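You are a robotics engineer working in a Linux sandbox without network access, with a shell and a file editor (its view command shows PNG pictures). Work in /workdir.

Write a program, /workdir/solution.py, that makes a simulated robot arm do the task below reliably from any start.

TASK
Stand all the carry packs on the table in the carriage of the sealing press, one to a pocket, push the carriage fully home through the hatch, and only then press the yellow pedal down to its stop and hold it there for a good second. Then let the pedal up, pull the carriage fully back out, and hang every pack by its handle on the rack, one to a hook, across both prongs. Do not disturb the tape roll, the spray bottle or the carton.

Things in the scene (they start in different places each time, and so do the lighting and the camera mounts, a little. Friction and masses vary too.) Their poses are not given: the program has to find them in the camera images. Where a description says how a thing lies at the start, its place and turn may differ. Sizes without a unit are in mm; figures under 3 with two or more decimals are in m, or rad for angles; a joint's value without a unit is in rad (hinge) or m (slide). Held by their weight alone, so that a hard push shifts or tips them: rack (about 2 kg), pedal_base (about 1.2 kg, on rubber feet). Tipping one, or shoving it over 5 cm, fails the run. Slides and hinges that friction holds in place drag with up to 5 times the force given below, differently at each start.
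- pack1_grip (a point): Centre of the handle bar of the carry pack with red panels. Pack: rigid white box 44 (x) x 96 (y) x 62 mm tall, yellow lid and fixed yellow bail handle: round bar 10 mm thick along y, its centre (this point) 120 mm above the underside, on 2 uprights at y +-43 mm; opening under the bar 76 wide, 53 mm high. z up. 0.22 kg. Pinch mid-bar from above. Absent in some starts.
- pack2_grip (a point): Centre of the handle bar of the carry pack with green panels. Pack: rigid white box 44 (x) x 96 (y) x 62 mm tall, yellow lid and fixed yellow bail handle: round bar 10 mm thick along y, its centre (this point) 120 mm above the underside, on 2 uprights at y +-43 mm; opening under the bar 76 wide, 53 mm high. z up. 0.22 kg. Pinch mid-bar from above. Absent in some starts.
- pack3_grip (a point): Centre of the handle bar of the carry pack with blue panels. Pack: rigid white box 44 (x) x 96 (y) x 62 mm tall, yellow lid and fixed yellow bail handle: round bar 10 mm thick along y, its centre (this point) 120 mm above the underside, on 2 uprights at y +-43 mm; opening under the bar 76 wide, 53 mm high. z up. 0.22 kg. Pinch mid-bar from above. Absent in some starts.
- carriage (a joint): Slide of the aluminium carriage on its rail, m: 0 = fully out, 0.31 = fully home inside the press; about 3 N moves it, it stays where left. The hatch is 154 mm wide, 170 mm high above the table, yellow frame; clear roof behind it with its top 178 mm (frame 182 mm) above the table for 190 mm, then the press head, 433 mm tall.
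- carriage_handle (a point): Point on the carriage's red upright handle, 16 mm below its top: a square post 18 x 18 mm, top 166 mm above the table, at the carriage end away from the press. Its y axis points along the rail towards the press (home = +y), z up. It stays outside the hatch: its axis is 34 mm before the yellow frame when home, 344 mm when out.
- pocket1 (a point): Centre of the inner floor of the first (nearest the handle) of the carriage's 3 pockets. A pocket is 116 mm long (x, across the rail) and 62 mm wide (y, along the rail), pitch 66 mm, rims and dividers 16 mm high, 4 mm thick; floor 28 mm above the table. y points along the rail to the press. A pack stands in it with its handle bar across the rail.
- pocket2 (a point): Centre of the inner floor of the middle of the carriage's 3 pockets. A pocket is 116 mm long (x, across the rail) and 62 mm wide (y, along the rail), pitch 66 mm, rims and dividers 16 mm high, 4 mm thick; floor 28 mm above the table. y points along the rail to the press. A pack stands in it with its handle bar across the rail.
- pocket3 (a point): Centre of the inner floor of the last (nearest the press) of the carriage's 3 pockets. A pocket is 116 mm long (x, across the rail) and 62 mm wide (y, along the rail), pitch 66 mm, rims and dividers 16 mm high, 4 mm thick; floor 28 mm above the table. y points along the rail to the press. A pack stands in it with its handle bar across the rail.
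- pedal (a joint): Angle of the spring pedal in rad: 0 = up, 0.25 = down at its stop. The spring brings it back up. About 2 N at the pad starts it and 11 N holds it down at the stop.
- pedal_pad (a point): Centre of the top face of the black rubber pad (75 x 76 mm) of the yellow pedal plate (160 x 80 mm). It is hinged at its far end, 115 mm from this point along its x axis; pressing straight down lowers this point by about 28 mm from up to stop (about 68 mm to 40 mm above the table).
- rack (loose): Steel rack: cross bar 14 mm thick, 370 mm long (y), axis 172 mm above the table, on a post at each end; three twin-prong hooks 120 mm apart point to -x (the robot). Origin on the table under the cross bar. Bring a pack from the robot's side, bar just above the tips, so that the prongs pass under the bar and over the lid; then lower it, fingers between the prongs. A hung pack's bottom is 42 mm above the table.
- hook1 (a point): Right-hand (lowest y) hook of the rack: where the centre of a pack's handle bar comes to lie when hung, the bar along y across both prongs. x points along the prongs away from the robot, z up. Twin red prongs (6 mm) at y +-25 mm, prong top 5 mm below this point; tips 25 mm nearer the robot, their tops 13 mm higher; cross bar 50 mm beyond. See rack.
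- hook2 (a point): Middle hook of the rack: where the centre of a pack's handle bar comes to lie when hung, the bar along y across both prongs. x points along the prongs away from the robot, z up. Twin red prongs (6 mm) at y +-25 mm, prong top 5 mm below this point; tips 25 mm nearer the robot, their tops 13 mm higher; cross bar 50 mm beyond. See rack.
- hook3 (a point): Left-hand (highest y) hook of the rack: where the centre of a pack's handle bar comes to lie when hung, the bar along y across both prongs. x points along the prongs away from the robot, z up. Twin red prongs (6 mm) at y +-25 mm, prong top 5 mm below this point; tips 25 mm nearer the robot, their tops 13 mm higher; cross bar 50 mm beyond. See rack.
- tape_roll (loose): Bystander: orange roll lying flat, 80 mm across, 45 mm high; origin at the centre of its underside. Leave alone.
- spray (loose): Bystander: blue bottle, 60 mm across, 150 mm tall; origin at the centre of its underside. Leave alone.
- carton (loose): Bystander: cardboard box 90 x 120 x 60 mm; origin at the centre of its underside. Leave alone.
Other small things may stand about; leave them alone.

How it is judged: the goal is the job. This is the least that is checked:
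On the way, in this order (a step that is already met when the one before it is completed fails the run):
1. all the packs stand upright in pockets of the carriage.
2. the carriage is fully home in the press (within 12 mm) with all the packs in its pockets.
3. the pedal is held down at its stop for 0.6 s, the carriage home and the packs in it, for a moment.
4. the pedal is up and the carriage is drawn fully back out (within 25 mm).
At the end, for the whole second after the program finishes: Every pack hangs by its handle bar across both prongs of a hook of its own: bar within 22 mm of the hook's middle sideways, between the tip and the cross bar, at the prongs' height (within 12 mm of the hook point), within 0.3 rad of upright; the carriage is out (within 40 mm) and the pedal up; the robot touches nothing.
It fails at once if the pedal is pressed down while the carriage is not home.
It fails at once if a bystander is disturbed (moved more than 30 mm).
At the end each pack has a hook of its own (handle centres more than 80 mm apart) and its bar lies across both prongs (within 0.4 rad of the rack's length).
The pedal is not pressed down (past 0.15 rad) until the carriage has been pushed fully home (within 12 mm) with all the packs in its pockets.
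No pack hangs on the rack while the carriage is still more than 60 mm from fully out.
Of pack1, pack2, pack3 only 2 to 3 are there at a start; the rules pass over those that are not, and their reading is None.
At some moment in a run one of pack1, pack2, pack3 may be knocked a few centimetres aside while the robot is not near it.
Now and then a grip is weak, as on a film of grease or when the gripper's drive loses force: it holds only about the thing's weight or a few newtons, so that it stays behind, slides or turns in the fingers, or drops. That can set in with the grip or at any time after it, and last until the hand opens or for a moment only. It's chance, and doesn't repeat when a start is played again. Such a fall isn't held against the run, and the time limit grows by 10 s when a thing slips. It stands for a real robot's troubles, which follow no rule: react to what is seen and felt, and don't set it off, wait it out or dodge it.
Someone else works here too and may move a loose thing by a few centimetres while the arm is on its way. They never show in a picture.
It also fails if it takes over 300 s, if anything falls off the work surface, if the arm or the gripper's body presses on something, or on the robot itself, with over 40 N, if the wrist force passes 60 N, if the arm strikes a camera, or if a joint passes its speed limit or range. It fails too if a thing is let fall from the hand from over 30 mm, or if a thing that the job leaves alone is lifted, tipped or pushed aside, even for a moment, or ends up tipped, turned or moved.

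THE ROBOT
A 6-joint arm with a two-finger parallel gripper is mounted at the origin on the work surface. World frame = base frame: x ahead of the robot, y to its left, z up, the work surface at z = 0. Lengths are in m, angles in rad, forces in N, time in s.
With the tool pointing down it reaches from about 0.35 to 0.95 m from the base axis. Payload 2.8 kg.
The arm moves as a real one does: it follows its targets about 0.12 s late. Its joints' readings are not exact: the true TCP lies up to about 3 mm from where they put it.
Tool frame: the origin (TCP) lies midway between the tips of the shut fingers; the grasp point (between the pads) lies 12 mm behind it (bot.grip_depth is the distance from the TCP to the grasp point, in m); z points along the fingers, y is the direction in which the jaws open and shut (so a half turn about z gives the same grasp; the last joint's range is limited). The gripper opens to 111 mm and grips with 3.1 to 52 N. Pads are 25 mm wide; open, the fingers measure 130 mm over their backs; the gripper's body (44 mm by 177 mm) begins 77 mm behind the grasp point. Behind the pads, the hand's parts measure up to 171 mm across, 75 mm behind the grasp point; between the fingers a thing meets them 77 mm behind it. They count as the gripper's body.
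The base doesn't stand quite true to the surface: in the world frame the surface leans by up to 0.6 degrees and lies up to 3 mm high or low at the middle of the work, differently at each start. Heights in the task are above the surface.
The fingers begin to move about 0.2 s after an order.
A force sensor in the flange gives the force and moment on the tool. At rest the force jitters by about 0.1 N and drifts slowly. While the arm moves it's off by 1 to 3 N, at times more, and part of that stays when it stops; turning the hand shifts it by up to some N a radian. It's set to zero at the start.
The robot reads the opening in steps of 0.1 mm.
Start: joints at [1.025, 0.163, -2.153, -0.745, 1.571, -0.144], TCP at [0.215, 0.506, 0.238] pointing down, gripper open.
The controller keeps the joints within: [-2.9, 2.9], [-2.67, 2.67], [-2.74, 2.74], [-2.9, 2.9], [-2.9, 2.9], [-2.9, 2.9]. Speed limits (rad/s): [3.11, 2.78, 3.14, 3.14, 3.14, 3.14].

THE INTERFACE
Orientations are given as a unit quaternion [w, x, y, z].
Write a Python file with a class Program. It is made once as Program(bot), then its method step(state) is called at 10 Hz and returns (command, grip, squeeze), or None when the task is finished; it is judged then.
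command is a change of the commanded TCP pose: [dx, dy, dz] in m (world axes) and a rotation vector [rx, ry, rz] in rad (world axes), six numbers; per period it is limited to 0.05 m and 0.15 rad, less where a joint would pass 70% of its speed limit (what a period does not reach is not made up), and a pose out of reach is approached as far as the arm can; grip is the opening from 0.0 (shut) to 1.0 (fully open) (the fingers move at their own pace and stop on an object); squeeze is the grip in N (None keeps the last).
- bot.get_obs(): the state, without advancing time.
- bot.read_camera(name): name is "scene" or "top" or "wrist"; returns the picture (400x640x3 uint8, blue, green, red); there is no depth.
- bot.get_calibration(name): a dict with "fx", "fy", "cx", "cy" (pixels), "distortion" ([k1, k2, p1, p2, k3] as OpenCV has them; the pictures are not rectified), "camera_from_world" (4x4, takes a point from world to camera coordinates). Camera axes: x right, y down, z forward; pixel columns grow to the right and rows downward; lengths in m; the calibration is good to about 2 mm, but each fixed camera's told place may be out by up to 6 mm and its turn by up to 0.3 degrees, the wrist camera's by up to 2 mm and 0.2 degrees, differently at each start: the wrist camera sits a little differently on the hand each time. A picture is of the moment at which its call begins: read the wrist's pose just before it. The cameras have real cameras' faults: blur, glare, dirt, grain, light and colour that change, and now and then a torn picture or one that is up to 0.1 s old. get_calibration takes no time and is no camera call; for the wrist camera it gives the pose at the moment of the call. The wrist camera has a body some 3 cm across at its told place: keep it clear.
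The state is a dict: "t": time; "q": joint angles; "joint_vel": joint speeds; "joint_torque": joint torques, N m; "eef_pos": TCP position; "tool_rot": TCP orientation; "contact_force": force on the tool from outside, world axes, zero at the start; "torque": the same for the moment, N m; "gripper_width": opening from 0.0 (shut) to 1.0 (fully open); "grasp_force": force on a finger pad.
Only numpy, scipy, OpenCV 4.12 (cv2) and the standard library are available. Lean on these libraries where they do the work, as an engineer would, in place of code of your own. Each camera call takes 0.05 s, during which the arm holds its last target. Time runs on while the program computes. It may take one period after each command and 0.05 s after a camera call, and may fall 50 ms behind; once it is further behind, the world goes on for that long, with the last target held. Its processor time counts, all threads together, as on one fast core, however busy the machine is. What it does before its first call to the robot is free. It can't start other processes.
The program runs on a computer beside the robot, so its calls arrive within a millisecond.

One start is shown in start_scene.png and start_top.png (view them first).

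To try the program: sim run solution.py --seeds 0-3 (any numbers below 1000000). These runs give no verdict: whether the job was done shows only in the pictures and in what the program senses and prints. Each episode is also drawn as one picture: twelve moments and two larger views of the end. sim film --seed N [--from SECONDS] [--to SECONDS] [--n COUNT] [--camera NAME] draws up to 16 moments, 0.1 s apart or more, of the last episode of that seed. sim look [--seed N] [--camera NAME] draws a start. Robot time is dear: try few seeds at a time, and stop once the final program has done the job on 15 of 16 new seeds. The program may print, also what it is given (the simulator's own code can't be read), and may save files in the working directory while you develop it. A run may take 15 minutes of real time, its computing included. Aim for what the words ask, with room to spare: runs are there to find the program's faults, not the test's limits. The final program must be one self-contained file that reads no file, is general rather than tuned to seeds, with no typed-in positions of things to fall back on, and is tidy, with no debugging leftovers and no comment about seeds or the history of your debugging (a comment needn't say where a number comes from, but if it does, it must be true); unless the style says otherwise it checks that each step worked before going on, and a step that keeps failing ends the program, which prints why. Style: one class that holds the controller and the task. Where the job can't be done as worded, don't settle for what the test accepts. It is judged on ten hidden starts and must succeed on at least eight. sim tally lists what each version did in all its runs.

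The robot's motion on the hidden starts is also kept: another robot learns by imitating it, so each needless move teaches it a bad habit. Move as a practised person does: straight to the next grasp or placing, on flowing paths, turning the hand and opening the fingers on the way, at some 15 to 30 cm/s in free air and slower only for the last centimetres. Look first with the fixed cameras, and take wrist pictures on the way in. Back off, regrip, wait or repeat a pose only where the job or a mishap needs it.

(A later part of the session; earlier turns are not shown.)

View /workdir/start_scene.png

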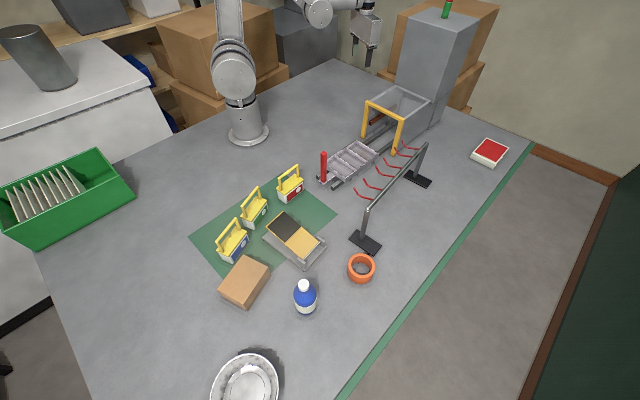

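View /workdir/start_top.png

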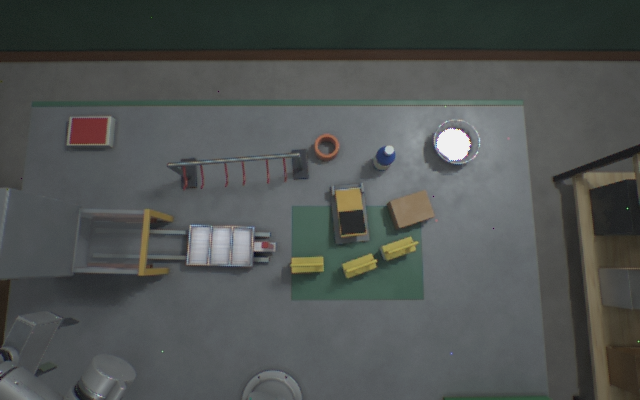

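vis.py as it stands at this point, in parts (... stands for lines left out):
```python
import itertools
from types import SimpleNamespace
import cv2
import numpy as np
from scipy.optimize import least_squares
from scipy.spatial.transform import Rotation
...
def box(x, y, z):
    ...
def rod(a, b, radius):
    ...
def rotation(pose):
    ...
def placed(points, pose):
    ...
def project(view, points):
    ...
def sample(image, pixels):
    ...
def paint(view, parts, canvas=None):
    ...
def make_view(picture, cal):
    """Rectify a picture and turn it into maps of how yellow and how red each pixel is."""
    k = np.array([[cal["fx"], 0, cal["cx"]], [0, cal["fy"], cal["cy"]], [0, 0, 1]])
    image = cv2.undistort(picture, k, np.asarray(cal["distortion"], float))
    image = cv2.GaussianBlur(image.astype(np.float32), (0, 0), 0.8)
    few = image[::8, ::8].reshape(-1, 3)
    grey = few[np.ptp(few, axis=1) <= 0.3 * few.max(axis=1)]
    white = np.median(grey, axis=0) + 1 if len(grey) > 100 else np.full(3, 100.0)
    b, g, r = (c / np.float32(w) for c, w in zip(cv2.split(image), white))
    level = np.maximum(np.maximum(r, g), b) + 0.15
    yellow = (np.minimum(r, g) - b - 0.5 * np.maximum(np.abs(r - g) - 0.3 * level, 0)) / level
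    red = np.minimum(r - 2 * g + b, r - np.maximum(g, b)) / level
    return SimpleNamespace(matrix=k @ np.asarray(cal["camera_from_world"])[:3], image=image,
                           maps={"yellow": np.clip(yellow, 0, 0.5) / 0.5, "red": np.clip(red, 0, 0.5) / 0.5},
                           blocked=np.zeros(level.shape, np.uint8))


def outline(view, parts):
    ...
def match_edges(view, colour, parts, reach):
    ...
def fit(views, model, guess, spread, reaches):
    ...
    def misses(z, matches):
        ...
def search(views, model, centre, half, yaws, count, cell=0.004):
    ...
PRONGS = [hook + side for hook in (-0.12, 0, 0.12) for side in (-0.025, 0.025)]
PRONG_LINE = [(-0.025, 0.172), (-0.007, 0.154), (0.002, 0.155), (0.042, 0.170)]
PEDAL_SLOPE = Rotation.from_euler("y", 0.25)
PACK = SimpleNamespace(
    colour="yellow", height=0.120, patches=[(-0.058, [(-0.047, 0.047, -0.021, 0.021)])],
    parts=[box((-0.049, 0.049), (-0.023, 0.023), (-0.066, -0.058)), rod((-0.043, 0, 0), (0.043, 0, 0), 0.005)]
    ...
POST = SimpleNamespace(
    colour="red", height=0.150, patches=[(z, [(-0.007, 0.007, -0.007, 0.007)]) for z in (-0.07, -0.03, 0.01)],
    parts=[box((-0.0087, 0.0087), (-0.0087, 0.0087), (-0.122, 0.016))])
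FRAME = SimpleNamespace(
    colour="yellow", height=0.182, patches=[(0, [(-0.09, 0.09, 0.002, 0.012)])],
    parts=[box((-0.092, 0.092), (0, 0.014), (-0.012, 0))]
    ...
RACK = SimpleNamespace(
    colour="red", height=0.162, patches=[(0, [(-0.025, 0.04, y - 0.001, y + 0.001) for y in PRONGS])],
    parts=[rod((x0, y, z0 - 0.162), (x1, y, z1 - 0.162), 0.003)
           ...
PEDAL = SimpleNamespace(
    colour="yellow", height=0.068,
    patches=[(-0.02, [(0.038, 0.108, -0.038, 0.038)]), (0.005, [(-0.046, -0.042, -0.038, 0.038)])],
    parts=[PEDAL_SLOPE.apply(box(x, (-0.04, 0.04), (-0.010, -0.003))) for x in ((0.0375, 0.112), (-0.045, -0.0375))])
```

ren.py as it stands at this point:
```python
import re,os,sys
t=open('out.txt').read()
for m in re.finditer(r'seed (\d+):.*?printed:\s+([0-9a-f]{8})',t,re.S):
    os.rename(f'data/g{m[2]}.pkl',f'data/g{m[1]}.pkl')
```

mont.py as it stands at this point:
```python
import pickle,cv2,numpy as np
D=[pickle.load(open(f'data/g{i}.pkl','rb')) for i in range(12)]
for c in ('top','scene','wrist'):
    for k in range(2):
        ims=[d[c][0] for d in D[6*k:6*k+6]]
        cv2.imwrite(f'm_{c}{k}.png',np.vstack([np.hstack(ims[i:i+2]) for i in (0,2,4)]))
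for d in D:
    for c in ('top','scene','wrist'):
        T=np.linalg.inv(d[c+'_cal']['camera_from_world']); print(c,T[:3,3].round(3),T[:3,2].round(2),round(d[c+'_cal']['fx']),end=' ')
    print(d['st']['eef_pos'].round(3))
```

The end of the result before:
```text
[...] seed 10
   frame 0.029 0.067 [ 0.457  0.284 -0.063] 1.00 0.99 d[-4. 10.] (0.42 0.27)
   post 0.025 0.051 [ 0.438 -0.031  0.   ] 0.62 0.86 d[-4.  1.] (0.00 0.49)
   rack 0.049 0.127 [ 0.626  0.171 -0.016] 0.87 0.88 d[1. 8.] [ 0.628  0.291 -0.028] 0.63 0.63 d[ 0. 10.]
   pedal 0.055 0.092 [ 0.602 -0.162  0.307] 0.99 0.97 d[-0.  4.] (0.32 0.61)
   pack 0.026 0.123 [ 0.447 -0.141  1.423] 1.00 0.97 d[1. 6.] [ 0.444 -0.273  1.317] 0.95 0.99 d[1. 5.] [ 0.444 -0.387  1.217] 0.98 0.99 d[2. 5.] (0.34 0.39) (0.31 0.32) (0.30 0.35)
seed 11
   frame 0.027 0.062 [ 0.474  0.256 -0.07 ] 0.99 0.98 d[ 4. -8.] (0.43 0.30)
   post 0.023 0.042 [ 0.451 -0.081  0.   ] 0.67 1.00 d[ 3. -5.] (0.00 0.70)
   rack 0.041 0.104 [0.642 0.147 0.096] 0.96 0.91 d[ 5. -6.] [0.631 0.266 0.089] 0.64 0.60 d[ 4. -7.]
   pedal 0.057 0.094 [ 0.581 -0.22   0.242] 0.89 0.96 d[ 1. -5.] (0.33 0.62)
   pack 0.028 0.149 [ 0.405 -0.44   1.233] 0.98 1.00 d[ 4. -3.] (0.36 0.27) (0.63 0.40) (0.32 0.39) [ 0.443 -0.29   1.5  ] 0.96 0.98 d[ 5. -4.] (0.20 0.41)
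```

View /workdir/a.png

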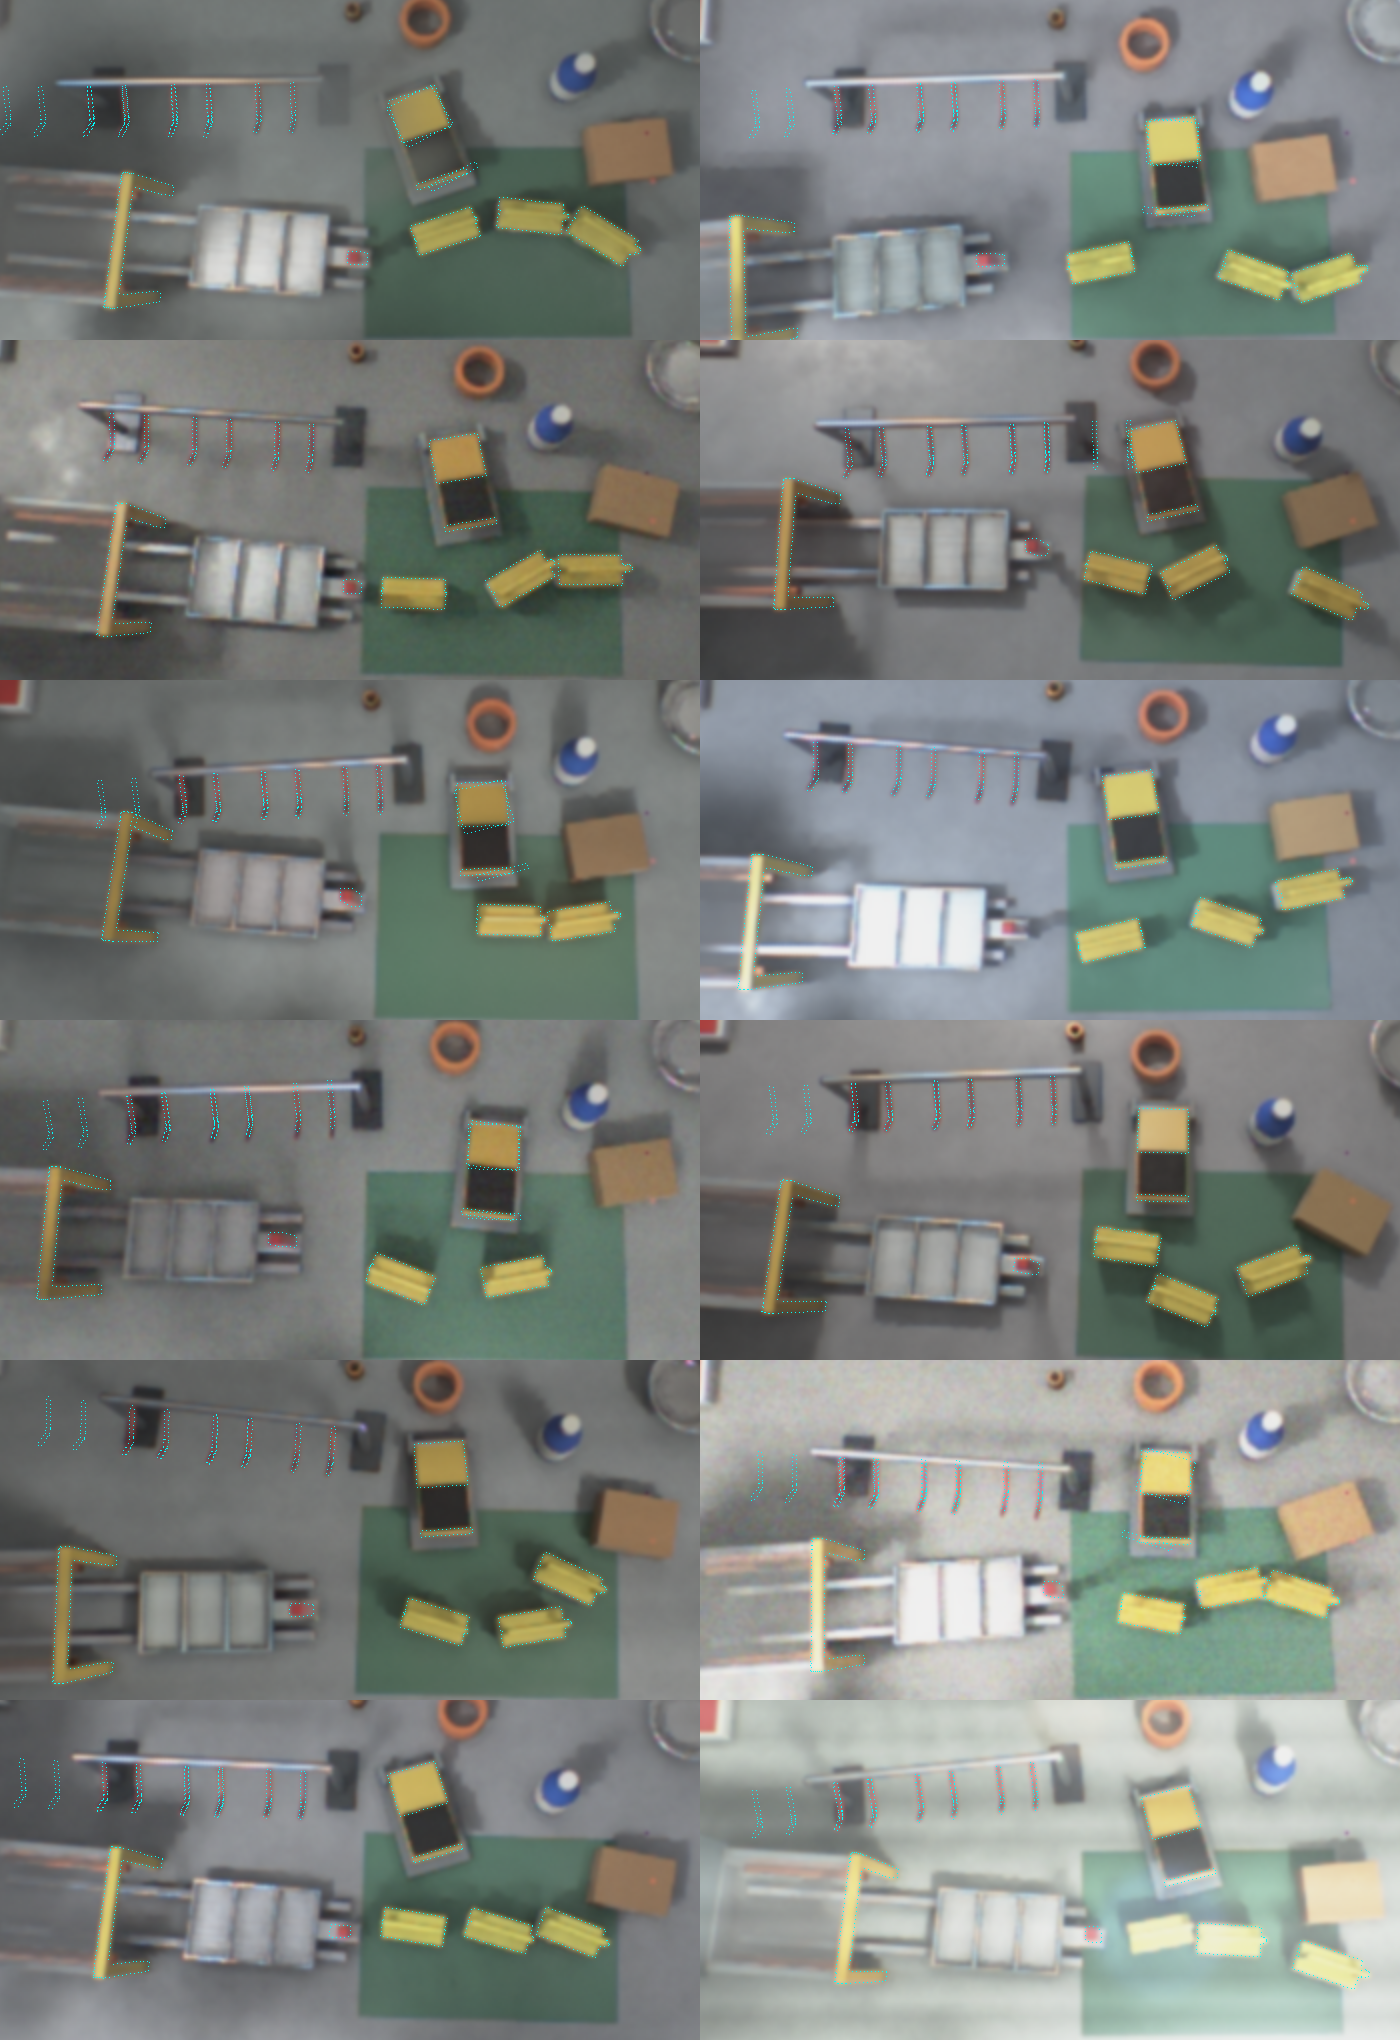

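```bash
cd /workdir; cat > solution.py <<'E'
"""Load the carry packs into the sealing press, work the pedal, and hang the packs on the rack.

Things are found by laying their 3-D outlines on the colour edges in the pictures: first in the two
fixed cameras, then in wrist pictures taken on the way in. Units are m, rad, N and s.

A pose is [x, y, z, yaw, pitch, roll]. The hand's pose is that of its grasp point, pointing down at
zero angles with the jaws along y, so it equals the pose of a pack that it holds squarely.
"""
import itertools
from collections import deque
from types import SimpleNamespace

import cv2
import numpy as np
from scipy.optimize import least_squares
from scipy.spatial.transform import Rotation

cv2.setNumThreads(1)


# ------------------------------------------------------------------ geometry

def box(x, y, z):
    return np.array(list(itertools.product(x, y, z)), float)


def rod(a, b, radius):
    """Points on a round bar with round ends."""
    ball = np.array([d for d in itertools.product((-1, 0, 1), repeat=3) if any(d)], float)
    ball *= radius / np.linalg.norm(ball, axis=1, keepdims=True)
    return np.vstack([ball + a, ball + b])


def rotation(pose):
    return Rotation.from_euler("ZYX", pose[3:])


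def placed(points, pose):
    return np.asarray(points) @ rotation(pose).as_matrix().T + pose[:3]


def local(points, pose):
    return (np.asarray(points) - pose[:3]) @ rotation(pose).as_matrix()


def shifted(pose, x=0.0, y=0.0, z=0.0, yaw=0.0, roll=0.0):
    """The level pose at the given offset in the level frame of pose."""
    c, s = np.cos(pose[3]), np.sin(pose[3])
    return np.array([pose[0] + c * x - s * y, pose[1] + s * x + c * y, pose[2] + z, pose[3] + yaw, 0, roll])


def at_height(pose, z):
    return np.r_[pose[:2], z, pose[3:]]


def apart(a, b):
    return np.hypot(*(a[:2] - b[:2]))


def facing(pose, yaw):
    """The pose or its half-turned twin, whichever is nearer to yaw."""
    turns = round((yaw - pose[3]) / np.pi)
    return np.r_[pose[:3], pose[3] + turns * np.pi, pose[4:] * (-1) ** (turns % 2)]


def gap(pose, half, block):
    """Distance seen from above between a rectangle (half sizes) at pose and a block; negative if they overlap."""
    other, other_half = block
    turn = pose[3] - other[3]
    spans = np.abs([[np.cos(turn), np.sin(turn)], [np.sin(turn), np.cos(turn)]])
    dx, dy = other[:2] - pose[:2]
    gaps = []
    for yaw, own, far in ((pose[3], half, other_half), (other[3], other_half, half)):
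        c, s = np.cos(yaw), np.sin(yaw)
        gaps.extend(np.abs([c * dx + s * dy, c * dy - s * dx]) - own - spans @ far)
    return max(gaps)


# ------------------------------------------------------------------ the things
# A model has convex parts of one colour for the outline fit, and flat patches
# (height, rectangles) of that colour for the coarse search. height is that of its origin.

HOOKS = (-0.12, 0.0, 0.12)              # along the rack, from its middle hook
POCKETS = (0.088, 0.154, 0.220)         # along the rail, from the carriage's post
POCKET_FLOOR = 0.028
HOME_GAP, STROKE = 0.034, 0.310         # post to hatch frame when home; travel of the carriage
PEDAL_ARM, PEDAL_ANGLE = 0.115, 0.25
PACK_HALF = (0.049, 0.023)
PRONGS = [hook + side for hook in HOOKS for side in (-0.025, 0.025)]
PRONG_LINE = [(-0.025, 0.010), (-0.007, -0.008), (0.002, -0.007), (0.042, 0.008)]

PACK = SimpleNamespace(
    name="pack", colour="yellow", height=0.120, patches=[(-0.058, [(-0.047, 0.047, -0.021, 0.021)])],
    parts=[box((-0.049, 0.049), (-0.023, 0.023), (-0.066, -0.058)), rod((-0.043, 0, 0), (0.043, 0, 0), 0.005)]
    + [rod((x, 0, -0.058), (x, 0, 0), 0.005) for x in (-0.043, 0.043)])
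PACK_BODY = [box((-0.052, 0.052), (-0.026, 0.026), (-0.120, -0.055)), box((-0.051, 0.051), (-0.008, 0.008), (-0.058, 0.008))]
POST = SimpleNamespace(
    name="carriage handle", colour="red", height=0.150,
    patches=[(z, [(-0.007, 0.007, -0.007, 0.007)]) for z in (-0.07, -0.03, 0.01)],
    parts=[box((-0.0087, 0.0087), (-0.0087, 0.0087), (-0.122, 0.016))])
FRAME = SimpleNamespace(
    name="hatch", colour="yellow", height=0.182, patches=[(0, [(-0.09, 0.09, 0.002, 0.012)])],
    parts=[box((-0.092, 0.092), (0, 0.014), (-0.012, 0))]
    + [box(x, (0, 0.014), (-0.182, -0.002)) for x in ((-0.092, -0.077), (0.077, 0.092))])
RACK = SimpleNamespace(
    name="rack", colour="red", height=0.162, patches=[(0, [(-0.025, 0.04, y - 0.001, y + 0.001) for y in PRONGS])],
    parts=[rod((x0, y, z0), (x1, y, z1), 0.003) for y in PRONGS for (x0, z0), (x1, z1) in itertools.pairwise(PRONG_LINE)])
PEDAL = SimpleNamespace(
    name="pedal", colour="yellow", height=0.068,
    patches=[(-0.02, [(0.038, 0.108, -0.038, 0.038)]), (0.005, [(-0.046, -0.042, -0.038, 0.038)])],
    parts=[Rotation.from_euler("y", PEDAL_ANGLE).apply(box(x, (-0.04, 0.04), (-0.010, -0.003)))
           for x in ((0.0375, 0.112), (-0.045, -0.0375))])


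# ------------------------------------------------------------------ vision

def make_view(picture, cal, lens):
    """Rectify a picture and turn it into maps of how yellow and how red each pixel is."""
    image = cv2.remap(picture, *lens.maps, cv2.INTER_LINEAR, borderMode=cv2.BORDER_REPLICATE)
    image = cv2.GaussianBlur(image.astype(np.float32), (0, 0), 0.8)
    few = image[::8, ::8].reshape(-1, 3)
    grey = few[np.ptp(few, axis=1) <= 0.3 * few.max(axis=1)]
    white = np.median(grey, axis=0) + 1 if len(grey) > 100 else np.full(3, 100.0)
    b, g, r = (channel / np.float32(w) for channel, w in zip(cv2.split(image), white))
    level = np.maximum(np.maximum(r, g), b) + 0.15
    yellow = np.minimum(r, g) - b - 0.6 * np.abs(r - g)
    red = np.minimum(r - 2 * g + b, r - np.maximum(g, b))
    matrix = lens.k @ np.asarray(cal["camera_from_world"])[:3]
    matrix[:, 3] += matrix[:, :3] @ lens.error
    return SimpleNamespace(matrix=matrix, blocked=np.zeros(level.shape, np.uint8),
                           maps={"yellow": np.clip(2 * yellow / level, 0, 1), "red": np.clip(2 * red / level, 0, 1)})


def make_lens(cal):
    """Rectifying maps of a camera. error is how far it sees things from where they are."""
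    k = np.array([[cal["fx"], 0, cal["cx"]], [0, cal["fy"], cal["cy"]], [0, 0, 1]])
    maps = cv2.initUndistortRectifyMap(k, np.asarray(cal["distortion"], float), None, k, (640, 400), cv2.CV_16SC2)
    return SimpleNamespace(k=k, maps=maps, error=np.zeros(3))


def project(view, points):
    cam = points @ view.matrix[:, :3].T + view.matrix[:, 3]
    return cam[..., :2] / np.maximum(cam[..., 2:], 0.01)


def sample(image, pixels):
    return cv2.remap(image, pixels.astype(np.float32), None, cv2.INTER_LINEAR)


def cover(view, parts):
    """Mask of the pixels that the convex parts cover."""
    mask = np.zeros_like(view.blocked)
    for part in parts:
        hull = cv2.convexHull(np.clip(16 * project(view, part), -1e5, 1e5).astype(np.int32))
        cv2.fillConvexPoly(mask, hull, 1, shift=4)
    return mask


def block_out(view, parts, pose):
    """Ignore the pixels that show a thing already known."""
    view.blocked |= cv2.dilate(cover(view, [placed(part, pose) for part in parts]), np.ones((5, 5), np.uint8))


def outline(view, parts):
    """Points on the visible outline of the parts, and the outward normals there in the picture."""
    points, normals = [], []
    for part in parts:
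        pixels = project(view, part)
        order = cv2.convexHull(pixels.astype(np.float32), returnPoints=False)[:, 0]
        order = np.append(order, order[0])
        edges = np.diff(pixels[order], axis=0)
        lengths = np.linalg.norm(edges, axis=1) + 1e-9
        arc = np.append(0, np.cumsum(lengths))
        at = np.arange(0.5, arc[-1], np.clip(arc[-1] / 50, 2, 8))
        edge = np.searchsorted(arc, at) - 1
        share = ((at - arc[edge]) / lengths[edge])[:, None]
        points.append(part[order[edge]] * (1 - share) + part[order[edge + 1]] * share)
        normals.append(edges[edge, ::-1] * (1, -1) / lengths[edge, None])
    points, normals = np.vstack(points), np.vstack(normals)
    pixels = project(view, points)
    keep = np.all((pixels > 5) & (pixels < np.array(view.blocked.shape[::-1]) - 6), axis=1)
    points, normals, pixels = points[keep], normals[keep], pixels[keep]
    (u, v), (u_out, v_out) = np.rint(pixels).astype(int).T, np.rint(pixels + 2.5 * normals).astype(int).T
    keep = (view.blocked[v, u] == 0) & (cover(view, parts)[v_out, u_out] == 0)
    return points[keep], normals[keep]


def find_edges(view, colour, points, normals, reach):
    """Where the colour ends along each normal, within reach pixels, and whether it does so clearly."""
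    pixels = project(view, points)
    steps = np.arange(-reach - 1, reach + 1.1, 0.5)
    profile = sample(view.maps[colour], pixels[:, None] + steps[:, None] * normals[:, None])
    fall, steps = np.maximum(profile[:, :-4] - profile[:, 4:], 0), steps[2:-2]
    best = np.argmax(fall * (1 - 0.5 * (steps / reach) ** 2), axis=1)
    peak = fall[np.arange(len(best)), best]
    weight = np.maximum(fall - 0.6 * peak[:, None], 0) * (np.abs(steps - steps[best, None]) <= 2.5) + 1e-9
    return pixels + (weight @ steps / weight.sum(axis=1))[:, None] * normals, peak > 0.07


def fit(views, model, guess, spread, reaches):
    """The pose that lays the model's outline on the colour edges, and the share of the outline that lies there.

    spread says how far each of the pose's values is likely to be from the guess (0: fixed)."""
    unit = np.diag(spread)[np.flatnonzero(spread)]

    def misses(z):
        pose = guess + z @ unit
        turn = rotation(pose).as_matrix().T
        return np.concatenate([np.sum((project(view, points @ turn + pose[:3]) - edges) * normals, axis=1)
                               for view, points, normals, edges in matches])

    z = np.zeros(len(unit))
    for reach in reaches:
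        pose = guess + z @ unit
        parts = [placed(part, pose) for part in model.parts]
        matches, total = [], 0
        for view in views:
            points, normals = outline(view, parts)
            if len(points):
                edges, clear = find_edges(view, model.colour, points, normals, reach)
                matches.append((view, local(points[clear], pose), normals[clear], edges[clear]))
                total += len(points)
        if sum(len(match[1]) for match in matches) < 12:
            return guess, 0.0
        z = least_squares(lambda z: np.append(misses(z), z), z, loss="soft_l1", f_scale=max(0.5, reach / 8),
                          x_scale="jac", max_nfev=8, ftol=1e-3).x
    return guess + z @ unit, np.sum(np.abs(misses(z)) < 1.5) / total


def search(views, model, centre, half, yaws, count, cell=0.004):
    """The few poses, within half of centre, at which the model's patches stand out best from their surroundings."""
    size = 5 + int(max(np.hypot(max(-x0, x1), max(-y0, y1))
                       for _, rects in model.patches for x0, x1, y0, y1 in rects) / cell)
    nx, ny = (np.asarray(half) / cell).astype(int) + size
    grid = np.stack(np.meshgrid(np.arange(-nx, nx + 1), np.arange(-ny, ny + 1)), axis=-1) * cell + centre[:2]
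    scores = np.zeros((len(yaws), 2 * (ny - size) + 1, 2 * (nx - size) + 1), np.float32)
    maps = [np.minimum(view.maps[model.colour], 0.6) * (1 - view.blocked) for view in views]
    for height, rects in model.patches:
        plane = np.dstack([grid, np.full(grid.shape[:2], centre[2] + height)])
        seen = np.mean([sample(colour, project(view, plane)) for view, colour in zip(views, maps)], axis=0)
        for score, yaw in zip(scores, yaws):
            inside = np.zeros((2 * size + 1, 2 * size + 1), np.uint8)
            for x0, x1, y0, y1 in rects:
                corners = placed([(x0, y0, 0), (x1, y0, 0), (x1, y1, 0), (x0, y1, 0)], np.array([0, 0, 0, yaw, 0, 0]))
                cv2.fillConvexPoly(inside, np.rint(16 * (corners[:, :2] / cell + size)).astype(np.int32), 1, shift=4)
            around = cv2.dilate(inside, np.ones((7, 7), np.uint8)) - inside
            kernel = (inside / inside.sum() - around / around.sum()).astype(np.float32)
            score += cv2.matchTemplate(seen, kernel, cv2.TM_CCORR) / len(model.patches)
    best, which = scores.max(axis=0), scores.argmax(axis=0)
    poses = []
    for _ in range(count):
        _, peak, _, (u, v) = cv2.minMaxLoc(best)
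        if peak < 0.04:
            break
        poses.append(np.array([*grid[v + size, u + size], centre[2], yaws[which[v, u]], 0, 0]))
        cv2.circle(best, (u, v), int(0.04 / cell), 0, -1)
    return poses


def thing(model, pose):
    """What is known of a thing: its pose, its latest wrist sightings, and whether those agree."""
    return SimpleNamespace(model=model, pose=pose, sightings=deque(maxlen=4), sure=False)


# ------------------------------------------------------------------ controller and task

PERIOD = 0.1
FAST, NEAR, SLOW, TURN = 0.28, 0.15, 0.05, 1.3      # speeds: free air, near things, last centimetres, turning
FULL_WIDTH, BAR_OPENING, POST_OPENING = 0.111, 0.036, 0.031
SQUEEZE = 40.0
TRIES = 4
WORK_CENTRE, WORK_HALF = (0.6, 0.0), (0.35, 0.62)   # the part of the table within the arm's reach
LEVEL = np.array([0.01, 0.01, 0, 0.1, 0, 0])        # spread of a thing that stands on the table
DOWN = Rotation.from_euler("x", np.pi)


class Program:
    def __init__(self, bot):
        self.bot = bot
        self.lenses = {name: make_lens(bot.get_calibration(name)) for name in ("top", "scene", "wrist")}
        self.state = bot.get_obs()
        self.sent = self.hand()                     # the pose last commanded
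        self.lead = self.sent.copy()                # runs along the route; the command is its moving average
        self.trail = deque([self.sent] * 3, maxlen=3)
        self.opening, self.squeeze = FULL_WIDTH, SQUEEZE
        self.post = self.frame = self.rack = self.pedal = self.held = None
        self.packs = []
        self.job = self.run()

    def step(self, state):
        self.state = state
        try:
            return next(self.job, None)
        except RuntimeError as reason:
            print(f"Stopped at {state['t']:.1f} s: {reason}")
            return None

    # -------------------------------------------------------------- senses

    def hand(self):
        tool = Rotation.from_quat(self.state["tool_rot"], scalar_first=True)
        return np.r_[self.state["eef_pos"] - tool.apply((0, 0, self.bot.grip_depth)), (tool * DOWN).as_euler("ZYX")]

    def width(self):
        return self.state["gripper_width"] * FULL_WIDTH

    def force(self):
        return np.array(self.state["contact_force"])

    def fixed_view(self, name, shots=1):
        picture = np.median([self.bot.read_camera(name) for _ in range(shots)], axis=0).astype(np.uint8)
        return make_view(picture, self.bot.get_calibration(name), self.lenses[name])

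    def wrist_view(self):
        """A wrist picture with the gripper blocked out."""
        self.state = self.bot.get_obs()
        cal = self.bot.get_calibration("wrist")
        view = make_view(self.bot.read_camera("wrist"), cal, self.lenses["wrist"])
        view.hand, half = self.hand(), self.width() / 2
        parts = [box((-0.05, 0.024), (-0.09, 0.09), (0.076, 0.10))]
        for side in (-1, 1):
            parts.append(box((-0.014, 0.014), (side * (half - 0.001), side * (half + 0.011)), (-0.013, 0.08)))
            parts.append(box((-0.016, 0.016), (side * half, side * (half + 0.034)), (0.064, 0.08)))
        block_out(view, parts, view.hand)
        return view

    # -------------------------------------------------------------- motion

    def tick(self):
        """Send one command."""
        self.trail.append(self.lead.copy())
        before, self.sent = self.sent, np.mean(self.trail, axis=0)
        tip = (0, 0, -self.bot.grip_depth)
        turn = (rotation(self.sent) * rotation(before).inv()).as_rotvec()
        yield np.r_[placed(tip, self.sent) - placed(tip, before), turn], self.opening / FULL_WIDTH, self.squeeze

    def wait(self, seconds):
        for _ in range(round(seconds / PERIOD)):
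            yield from self.tick()

    def halt(self):
        """Stay where the hand is now."""
        self.lead = np.r_[self.hand()[:3], self.sent[3:]]
        self.trail.extend([self.lead.copy()] * self.trail.maxlen)

    def follow(self, route, until=None, settle=0.0):
        """Run through the (pose, speed) legs that route() gives, which may shift on the way.

        until() is asked every period, also for settle seconds after the last leg. If it says yes,
        the hand halts and the result is False."""
        leg, rest = 0, round(settle / PERIOD)
        while leg < len(route()) or rest > 0:
            if until and until():
                self.halt()
                return False
            legs, time = route(), PERIOD
            if leg == len(legs):
                rest -= 1
            while leg < len(legs) and time > 0:
                pose, speed = legs[leg]
                way = pose - self.lead
                needed = max(np.linalg.norm(way[:3]) / speed, np.linalg.norm(way[3:]) / TURN, 1e-6)
                self.lead = self.lead + way * min(1, time / needed)
                leg += needed <= time
                time -= needed
            yield from self.tick()
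        return True

    def go(self, *legs, until=None, settle=0.0):
        return (yield from self.follow(lambda: legs, until, settle))

    def bump(self, limit):
        """A test for a force that differs by over limit from the present one."""
        start = self.force()
        return lambda: np.linalg.norm(self.force() - start) > limit

    def blocks(self, without=None):
        """What stands in the way, as ((pose, half sizes), top)."""
        blocks = [((self.post.pose, (0.009, 0.009)), 0.166),
                  ((shifted(self.post.pose, y=POCKETS[1]), (0.062, 0.101)), 0.044),
                  ((shifted(self.frame.pose, y=0.102), (0.092, 0.102)), 0.182),
                  ((shifted(self.rack.pose, x=0.015), (0.043, 0.148)), 0.177),
                  ((shifted(self.rack.pose, x=0.05), (0.008, 0.193)), 0.18),
                  ((shifted(self.pedal.pose, x=0.03), (0.1, 0.05)), 0.075)]
        return blocks + [((pack.pose, PACK_HALF), max(pack.pose[2] + 0.005, 0.05)) for pack in self.packs if pack is not without]

    def arch(self, goal, speed=FAST):
        """Legs of the shortest way to goal that passes over everything in between."""
        half, below = (PACK_HALF, PACK.height) if self.held else ((0.013, 0.03), 0.012)
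        start, blocks = self.lead, self.blocks(without=self.held)
        length = max(apart(start, goal), 0.1 * abs(goal[3] - start[3]), 0.001)
        profile = [(0, start[2]), (1, goal[2]), (0, -1), (1, -1)]
        for share in np.linspace(0, 1, int(length / 0.012) + 2):
            pose = start + share * (goal - start)
            margin = 0.006 + min(0.014, 0.5 * length * min(share, 1 - share))
            profile += [(share, top + below + 0.022) for block, top in blocks if gap(pose, half, block) < margin]
        profile = np.array(profile)
        hull = profile[cv2.convexHull(profile.astype(np.float32), returnPoints=False)[:, 0]]
        tops = sorted((share, z) for share, z in hull if z > 0 and (share > 0 or z > start[2]) and (share < 1 or z > goal[2]))
        return [(at_height(start + share * (goal - start), z), speed) for share, z in tops] + [(goal, speed)]

    # -------------------------------------------------------------- finding things

    def find(self, views, model, yaws, count):
        """Candidates seen by both fixed cameras, best first, as (quality, pose in the top view, pose in the scene view)."""
        top, scene = views
        found = []
        for guess in search(views if model is POST else [top], model, np.r_[WORK_CENTRE, model.height], WORK_HALF, yaws, count):
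            spread = LEVEL * (1, 1, 1, model is not POST, 1, 1)
            in_top, top_quality = fit([top], model, guess, spread, (4, 3, 3))
            in_scene, scene_quality = fit([scene], model, in_top, spread, (6, 3))
            if top_quality + scene_quality > 1.35 and apart(in_top, in_scene) < 0.03:
                found.append((top_quality + scene_quality, in_top, in_scene))
        return sorted(found, key=lambda candidate: -candidate[0])

    def survey(self):
        """Find everything with the fixed cameras."""
        for _ in range(TRIES):
            views = [self.fixed_view(name, shots=2) for name in ("top", "scene")]
            found = {}
            for model, yaws in ((FRAME, np.arange(-0.4, 0.41, 0.08)), (POST, [0]), (RACK, np.arange(-0.4, 0.41, 0.04)),
                                (PEDAL, np.arange(-1.05, 1.1, 0.15)), (PACK, np.arange(0, np.pi, np.pi / 16))):
                found[model.name] = self.find(views, model, yaws, 5 if model is PACK else 2)
                if found[model.name] and model in (FRAME, PEDAL):
                    for view, pose in zip(views, found[model.name][0][1:]):
                        block_out(view, model.parts, pose)
            missing = [name for name, candidates in found.items() if len(candidates) < (2 if name == PACK.name else 1)]
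            if not missing:
                break
            yield from self.wait(0.2)
        else:
            raise RuntimeError(f"the fixed cameras do not show the {', '.join(missing)}")
        _, in_top, in_scene = found[FRAME.name][0]
        error = (in_top - in_scene) / 2 * (1, 1, 0, 0, 0, 0)
        self.lenses["top"].error, self.lenses["scene"].error = error[:3], -error[:3]
        self.frame, self.post, self.rack, self.pedal = (
            thing(model, found[model.name][0][1] - error) for model in (FRAME, POST, RACK, PEDAL))
        rail = self.frame.pose - self.post.pose
        self.frame.pose[3] = self.post.pose[3] = np.arctan2(-rail[0], rail[1])
        for _, pose, _ in found[PACK.name]:
            if len(self.packs) < 3 and all(apart(pose - error, pack.pose) > 0.04 for pack in self.packs):
                self.packs.append(thing(PACK, pose - error))

    def watch(self, target):
        """Correct the target's pose from one wrist picture."""
        view, model = self.wrist_view(), target.model
        if self.held:
            self.measure_grip(view)
            block_out(view, PACK_BODY, view.hand)
        if model is RACK:
            for pack in self.packs:
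                if pack is not self.held:
                    block_out(view, PACK_BODY, pack.pose)
        spread = np.array([0.015, 0.015, 0.004, 0 if model is POST else 0.1, 0, 0])
        pose, quality = fit([view], model, target.pose, spread, (16, 8, 4))
        if quality < 0.6:
            yaws = target.pose[3] + (np.arange(-0.6, 0.61, 0.15) if model in (PACK, PEDAL) else np.arange(-0.12, 0.13, 0.04))
            others = [pack for pack in self.packs if model is PACK and pack is not target]
            for guess in search([view], model, target.pose, (0.06, 0.06), yaws, 2):
                if quality < 0.6 and all(apart(guess, pack.pose) > 0.03 for pack in others):
                    guess[3] = target.pose[3] if model is POST else guess[3]
                    pose, quality = fit([view], model, guess, spread, (10, 4))
        self.log('watch', model.name, pose, quality, view)
        if quality >= 0.6:
            target.sightings.append(pose)
            alike = [seen for seen in target.sightings if apart(seen, pose) < 0.003 and abs(seen[3] - pose[3]) < 0.04]
            target.pose, target.sure = np.median(alike, axis=0), len(alike) > 1

    def measure_grip(self, view):
        pose, quality = fit([view], PACK, view.hand, np.array([0.005, 0.005, 0.005, 0.02, 0.05, 0.05]), (10, 4))
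        self.log('grip', 'pack', np.r_[local(pose[:3], view.hand), pose[3:] - view.hand[3:]], quality, None)

    def close_in(self, target, route, until=None):
        """Follow route() while watching the target, and end when sure of where the target is."""
        target.sightings.clear()
        target.sure = False

        def looking():
            if not target.sure or apart(self.hand(), route()[-1][0]) > 0.006:
                self.watch(target)
            return until and until()

        for _ in range(10):
            if not (yield from self.follow(route, looking)):
                return False
            if target.sure:
                return True
            route = lambda last=route: last()[-1:]
        return False

    def log(self, *a):
        pass

    # -------------------------------------------------------------- packs

    def dropped(self):
        return self.width() < 0.005

    def pick(self, pack):
        """Pinch the pack's bar. True if it is between the fingers."""
        pack.pose = facing(pack.pose, self.post.pose[3])
        height = pack.pose[2]
        self.opening = BAR_OPENING + 0.008 * (height < 0.13)
        yield from self.go(*self.arch(shifted(pack.pose, z=0.075)))
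        if not (yield from self.close_in(pack, lambda: [(at_height(pack.pose, height + 0.03), NEAR)])):
            return False
        if not (yield from self.go((shifted(pack.pose, z=-0.001), 0.1), until=self.bump(10))):
            return False
        self.opening = 0
        yield from self.grasp()
        self.log('picked', self.width(), self.hand() - pack.pose)
        return 0.007 < self.width() < 0.014

    def grasp(self):
        self.opening = 0
        for _ in range(12):
            yield from self.tick()
            if self.state["grasp_force"] > 0.5 * self.squeeze:
                break

    def release(self, opening):
        width, self.opening, self.held = self.width(), opening, None
        for _ in range(8):
            yield from self.tick()
            if self.width() > width + 0.003:
                break

    def load(self, pack, along):
        """Stand the pack in the pocket that lies along from the post. True if that worked."""
        if not (yield from self.pick(pack)):
            return False
        self.held = pack
        seat = self.hand()[2] + POCKET_FLOOR
        pocket = lambda z: at_height(shifted(self.post.pose, y=along), seat + z)
        before = self.post.pose.copy()
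        legs = [(shifted(self.lead, z=0.02), NEAR)]
        yield from self.go(*legs)
        if not (yield from self.go(*self.arch(pocket(0.12)), until=self.dropped)):
            return False
        if not (yield from self.close_in(self.post, lambda: [(pocket(0.035), NEAR)], self.dropped)):
            return False
        self.frame.pose[:2] += (self.post.pose - before)[:2]
        self.log('post moved', self.post.pose - before)
        yield from self.go((pocket(0.02), 0.1), (pocket(-0.002), SLOW), until=self.bump(7), settle=0.2)
        self.log('seated', self.hand() - pocket(0), self.force())
        if self.hand()[2] > seat + 0.008:
            raise RuntimeError("on the rim")
        yield from self.release(BAR_OPENING)
        pack.pose = at_height(pocket(0), PACK.height + POCKET_FLOOR)
        yield from self.go((shifted(self.lead, z=0.035), FAST))
        return True

    def hang(self, pack, along):
        """Hang the pack on the hook that lies along from the rack's middle. True if that worked."""
        if not (yield from self.pick(pack)):
            return False
        self.held = pack
        side = -1 if along > 0 else 1
        hook = lambda x, y, z, roll=0.0: shifted(self.rack.pose, x, along + y, z, side * np.pi / 2, side * roll)
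        blocks = [block for block, top in self.blocks(without=pack) if top > 0.06]
        room = lambda x, y: min(gap(hook(x, y, 0), PACK_HALF, block) for block in blocks)
        aside = max(np.arange(-0.13, 0.131, 0.01), key=lambda y: min(room(-0.064, y), 0.011) - 0.01 * abs(y))
        self.log('aside', aside, room(-0.064, aside), room(-0.064, 0))
        yield from self.go((shifted(self.lead, z=0.025), NEAR))
        if not (yield from self.go(*self.arch(hook(-0.064, aside, 0.10)), until=self.dropped)):
            return False
        if not (yield from self.close_in(self.rack, lambda: [(hook(-0.064, aside, 0.029), NEAR)], self.dropped)):
            return False
        legs = [(hook(-0.041, aside, 0.029, 0.25), 0.1), (hook(-0.041, 0, 0.029, 0.25), 0.1)] if abs(aside) > 0.005 else []
        legs += [(hook(-0.002, 0, 0.029), 0.1), (hook(-0.002, 0, 0.001), 0.07)]
        yield from self.go(*legs, until=self.bump(7), settle=0.2)
        self.log('hung', self.hand() - hook(0, 0, 0), self.force())
        if self.hand()[2] > hook(0, 0, 0.01)[2]:
            raise RuntimeError("hit the rack")
        yield from self.release(BAR_OPENING - 0.006)
        pack.pose = hook(-0.003, 0, 0)
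        yield from self.go((shifted(self.lead, z=0.04), FAST))
        return True

    # -------------------------------------------------------------- press

    def slide(self, distance):
        """Take the carriage by its post and move it along the rail to the stop that is distance away."""
        self.opening = POST_OPENING
        yield from self.go(*self.arch(at_height(self.post.pose, 0.225)))
        if not (yield from self.close_in(self.post, lambda: [(at_height(self.post.pose, 0.2), NEAR)])):
            raise RuntimeError("no post")
        yield from self.go((at_height(self.post.pose, POST.height), 0.1), until=self.bump(10))
        yield from self.grasp()
        start, way, idle = self.lead.copy(), np.sign(distance), self.force()
        drags = []

        def blocked(limit):
            push = local(self.force() - idle, np.r_[0, 0, 0, start[3:]])
            start[:] = shifted(start, x=0.0001 * (push[0] - np.clip(push[0], -3, 3)), z=0.0001 * (push[2] - np.clip(push[2], -3, 3)))
            drags.append(-way * push[1])
            self.log('slide', local(self.hand()[:3], start), push, self.width(), self.state['grasp_force'])
            return drags[-1] > limit

        yield from self.follow(lambda: [(shifted(start, y=distance - way * 0.012), 0.17)], lambda: blocked(35))
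        drag = np.median(drags)
        yield from self.follow(lambda: [(shifted(start, y=distance + way * 0.012), 0.025)], lambda: blocked(drag + 8), 0.2)
        moved = local(self.hand()[:3], start)[1]
        self.log('slid', moved, distance)
        self.post.pose = at_height(shifted(self.hand()) * (1, 1, 1, 0, 0, 0) + (0, 0, 0, start[3], 0, 0), self.post.pose[2])
        for pack in self.packs:
            pack.pose[:2] += shifted(start, y=moved)[:2] - start[:2]
        yield from self.release(POST_OPENING)
        yield from self.go((at_height(self.lead, 0.2), NEAR))

    def tread(self):
        self.opening = 0
        pad = lambda x, z: np.r_[shifted(self.pedal.pose, x=x, z=z + self.bot.grip_depth)[:3], 0, 0, 0]
        yield from self.go(*self.arch(pad(0, 0.11)))
        if not (yield from self.close_in(self.pedal, lambda: [(pad(0, 0.03), NEAR)])):
            raise RuntimeError("no pedal")
        idle = self.force()[2]

        def down():
            self.log('pedal', self.hand() - pad(0, 0), self.force())
            return self.force()[2] - idle > 17

        yield from self.go((pad(0, 0.003), 0.1), (pad(-0.003, -0.02), SLOW), (pad(-0.004, -0.04), 0.015), until=down)
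        self.lead[2] -= 0.002
        for _ in range(14):
            yield from self.tick()
            down()
        yield from self.go((pad(0, 0.01), 0.1))

    def run(self):
        yield from self.survey()
        self.packs.sort(key=lambda pack: apart(pack.pose, self.post.pose))
        count = len(self.packs)
        self.log('survey', self.frame.pose, self.post.pose, self.rack.pose, self.pedal.pose, *[p.pose for p in self.packs])
        for pack, along in zip(self.packs, POCKETS[count - 1::-1]):
            if not (yield from self.load(pack, along)):
                yield from self.wait(1)
                raise RuntimeError("load failed")
        yield from self.slide(apart(self.frame.pose, self.post.pose) - HOME_GAP)
        yield from self.tread()
        yield from self.slide(-STROKE)
        for index in (2, 0, 1)[3 - count:]:
            if not (yield from self.hang(self.packs[count - 1 - index], HOOKS[index])):
                yield from self.wait(1)
                raise RuntimeError("hang failed")
        yield from self.wait(0.4)
E
cat > dbg_tail.py <<'E'


# ---- dev only
import os, pickle, time as _time
np.set_printoptions(precision=4, suppress=True, linewidth=200)
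_Base = Program
class _Bot:
    def __init__(s, bot, rec): s.b, s.rec, s.grip_depth = bot, rec, bot.grip_depth
    def get_obs(s): return s.b.get_obs()
    def get_calibration(s, n): return s.b.get_calibration(n)
    def read_camera(s, n):
        st, c = s.b.get_obs(), s.b.get_calibration(n); im = s.b.read_camera(n)
        s.rec['pics'].append((n, st, c, im)); return im
class Program(_Base):
    def __init__(self, bot):
        self.rec = {'pics': [], 'log': [], 'steps': []}; self.id = os.urandom(4).hex(); print(self.id)
        super().__init__(_Bot(bot, self.rec))
    def log(self, *a):
        self.rec['log'].append((self.state['t'], len(self.rec['pics']) - 1) + tuple(np.copy(x) if isinstance(x, np.ndarray) else x for x in a if not isinstance(x, SimpleNamespace) and x is not None))
    def step(self, state):
        t = _time.process_time()
        try: r = super().step(state)
        except Exception:
            import traceback; print(traceback.format_exc()); r = None
        self.rec['steps'].append((state, self.sent.copy(), self.opening, _time.process_time() - t))
        if r is None: pickle.dump(self.rec, open(f'data/r{self.id}.pkl', 'wb'))
        return r
E
cat > go.sh <<'E'
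#!/bin/bash
cd /workdir; cat solution.py dbg_tail.py > dbg.py; sim run dbg.py --seeds $1 > out.txt; python3 - <<'P'
import re,os
t=open('out.txt').read()
for m in re.finditer(r'seed (\d+):.*?printed:\s+([0-9a-f]{8})',t,re.S):
    if os.path.exists(f'data/r{m[2]}.pkl'): os.rename(f'data/r{m[2]}.pkl',f'data/r{m[1]}.pkl')
print(re.sub(r'\(forces smoothed.*?limit\)','',re.sub(r'  printed:\s+[0-9a-f]{8}\n','',t)))
P
E
cat > show.py <<'E'
import pickle,sys,numpy as np
np.set_printoptions(precision=4,suppress=True,linewidth=200)
r=pickle.load(open(f'data/r{sys.argv[1]}.pkl','rb'))
t0,t1=(float(sys.argv[2]),float(sys.argv[3])) if len(sys.argv)>3 else (0,999)
L=[(l[0],f'{l[0]:.2f} #{l[1]} '+' '.join(f'{x:.4f}' if isinstance(x,float) else str(x) for x in l[2:])) for l in r['log']]
if len(sys.argv)>4: L+=[(s['t']-1e-4,f"{s['t']:.2f}    S pos {s['eef_pos']+(0,0,.0115)} cmd {c} F {s['contact_force'].round(1)} w {s['gripper_width']*111:.1f}/{o*1000:.0f} gf {s['grasp_force']:.1f} cpu {cpu:.2f}") for s,c,o,cpu in r['steps']]
for t,l in sorted(L,key=lambda x:x[0]):
    if t0<=t<=t1: print(l)
E
chmod +x go.sh
cat > t2.py <<'E'
import pickle,sys,time,numpy as np,solution as S
np.set_printoptions(precision=3,suppress=True,linewidth=200)
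class Bot:
    grip_depth=.0115
    def __init__(s,d): s.d=d;s.i=0
    def get_obs(s): return s.d['st']
    def get_calibration(s,n): return s.d[n+'_cal']
    def read_camera(s,n): s.i+=1;return s.d[n][s.i%3]
for i in range(12):
    p=S.Program(Bot(pickle.load(open(f'data/g{i}.pkl','rb'))))
    f=p.find
    def ff(v,m,*a):
        r=f(v,m,*a);print(m.name,[round(float(x[0]),2) for x in r],end=' ');return r
    p.find=ff
    t=time.time();n=len(list(p.survey()));print(i,n,round(time.time()-t,2),len(p.packs),p.post.pose[[0,1,3]],round(S.apart(p.post.pose,p.frame.pose),3))
E
OMP_NUM_THREADS=1 python3 t2.py
```

```text
hatch [2.0, 1.39] carriage handle [1.75] rack [1.66] pedal [1.97] pack [1.95, 1.89, 1.89] 0 0 0.45 3 [ 0.418 -0.045 -0.085] 0.314
hatch [1.98] carriage handle [1.85] rack [1.89] pedal [1.99, 1.71] pack [1.99, 1.97, 1.95] 1 0 0.61 3 [0.422 0.063 0.071] 0.333
hatch [1.85] carriage handle [1.67] rack [1.85] pedal [1.97] pack [1.97, 1.88, 1.76] 2 0 0.6 3 [ 0.434 -0.041 -0.061] 0.321
hatch [1.86] carriage handle [1.89] rack [1.92, 1.46] pedal [1.96] pack [1.96, 1.89, 1.59] 3 0 0.69 3 [0.474 0.004 0.018] 0.34
hatch [1.88] carriage handle [1.88] rack [1.95] pedal [1.78, 1.76] pack [1.95, 1.84] 4 0 0.66 2 [ 0.477 -0.016 -0.071] 0.319
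hatch [1.95] carriage handle [1.72] rack [1.77] pedal [1.93] pack [1.96, 1.95, 1.94] 5 0 0.59 3 [ 0.428  0.02  -0.042] 0.342
hatch [1.93] carriage handle [2.0] rack [1.79] pedal [1.96] pack [1.94, 1.92] 6 0 0.67 2 [ 0.48   0.062 -0.014] 0.305
hatch [1.95] carriage handle [1.89] rack [1.92] pedal [2.0] pack [1.95, 1.89, 1.83] 7 0 0.67 3 [ 0.432  0.017 -0.045] 0.334
hatch [1.98] carriage handle [1.94] rack [1.92, 1.5] pedal [1.96] pack [1.87, 1.86, 1.81] 8 0 0.67 3 [0.435 0.016 0.04 ] 0.31
hatch [1.79] carriage handle [1.67] rack [1.85] pedal [1.96] pack [1.97, 1.88, 1.88] 9 0 0.57 3 [ 0.469 -0.034  0.045] 0.318
hatch [1.97] carriage handle [1.49] rack [1.81] pedal [1.99] pack [1.99, 1.98, 1.98] 10 0 0.59 3 [ 0.436 -0.032 -0.059] 0.322
hatch [1.97] carriage handle [1.8] rack [1.9] pedal [1.88] pack [1.98, 1.95, 1.79] 11 0 0.62 3 [ 0.454 -0.084 -0.067] 0.336
```

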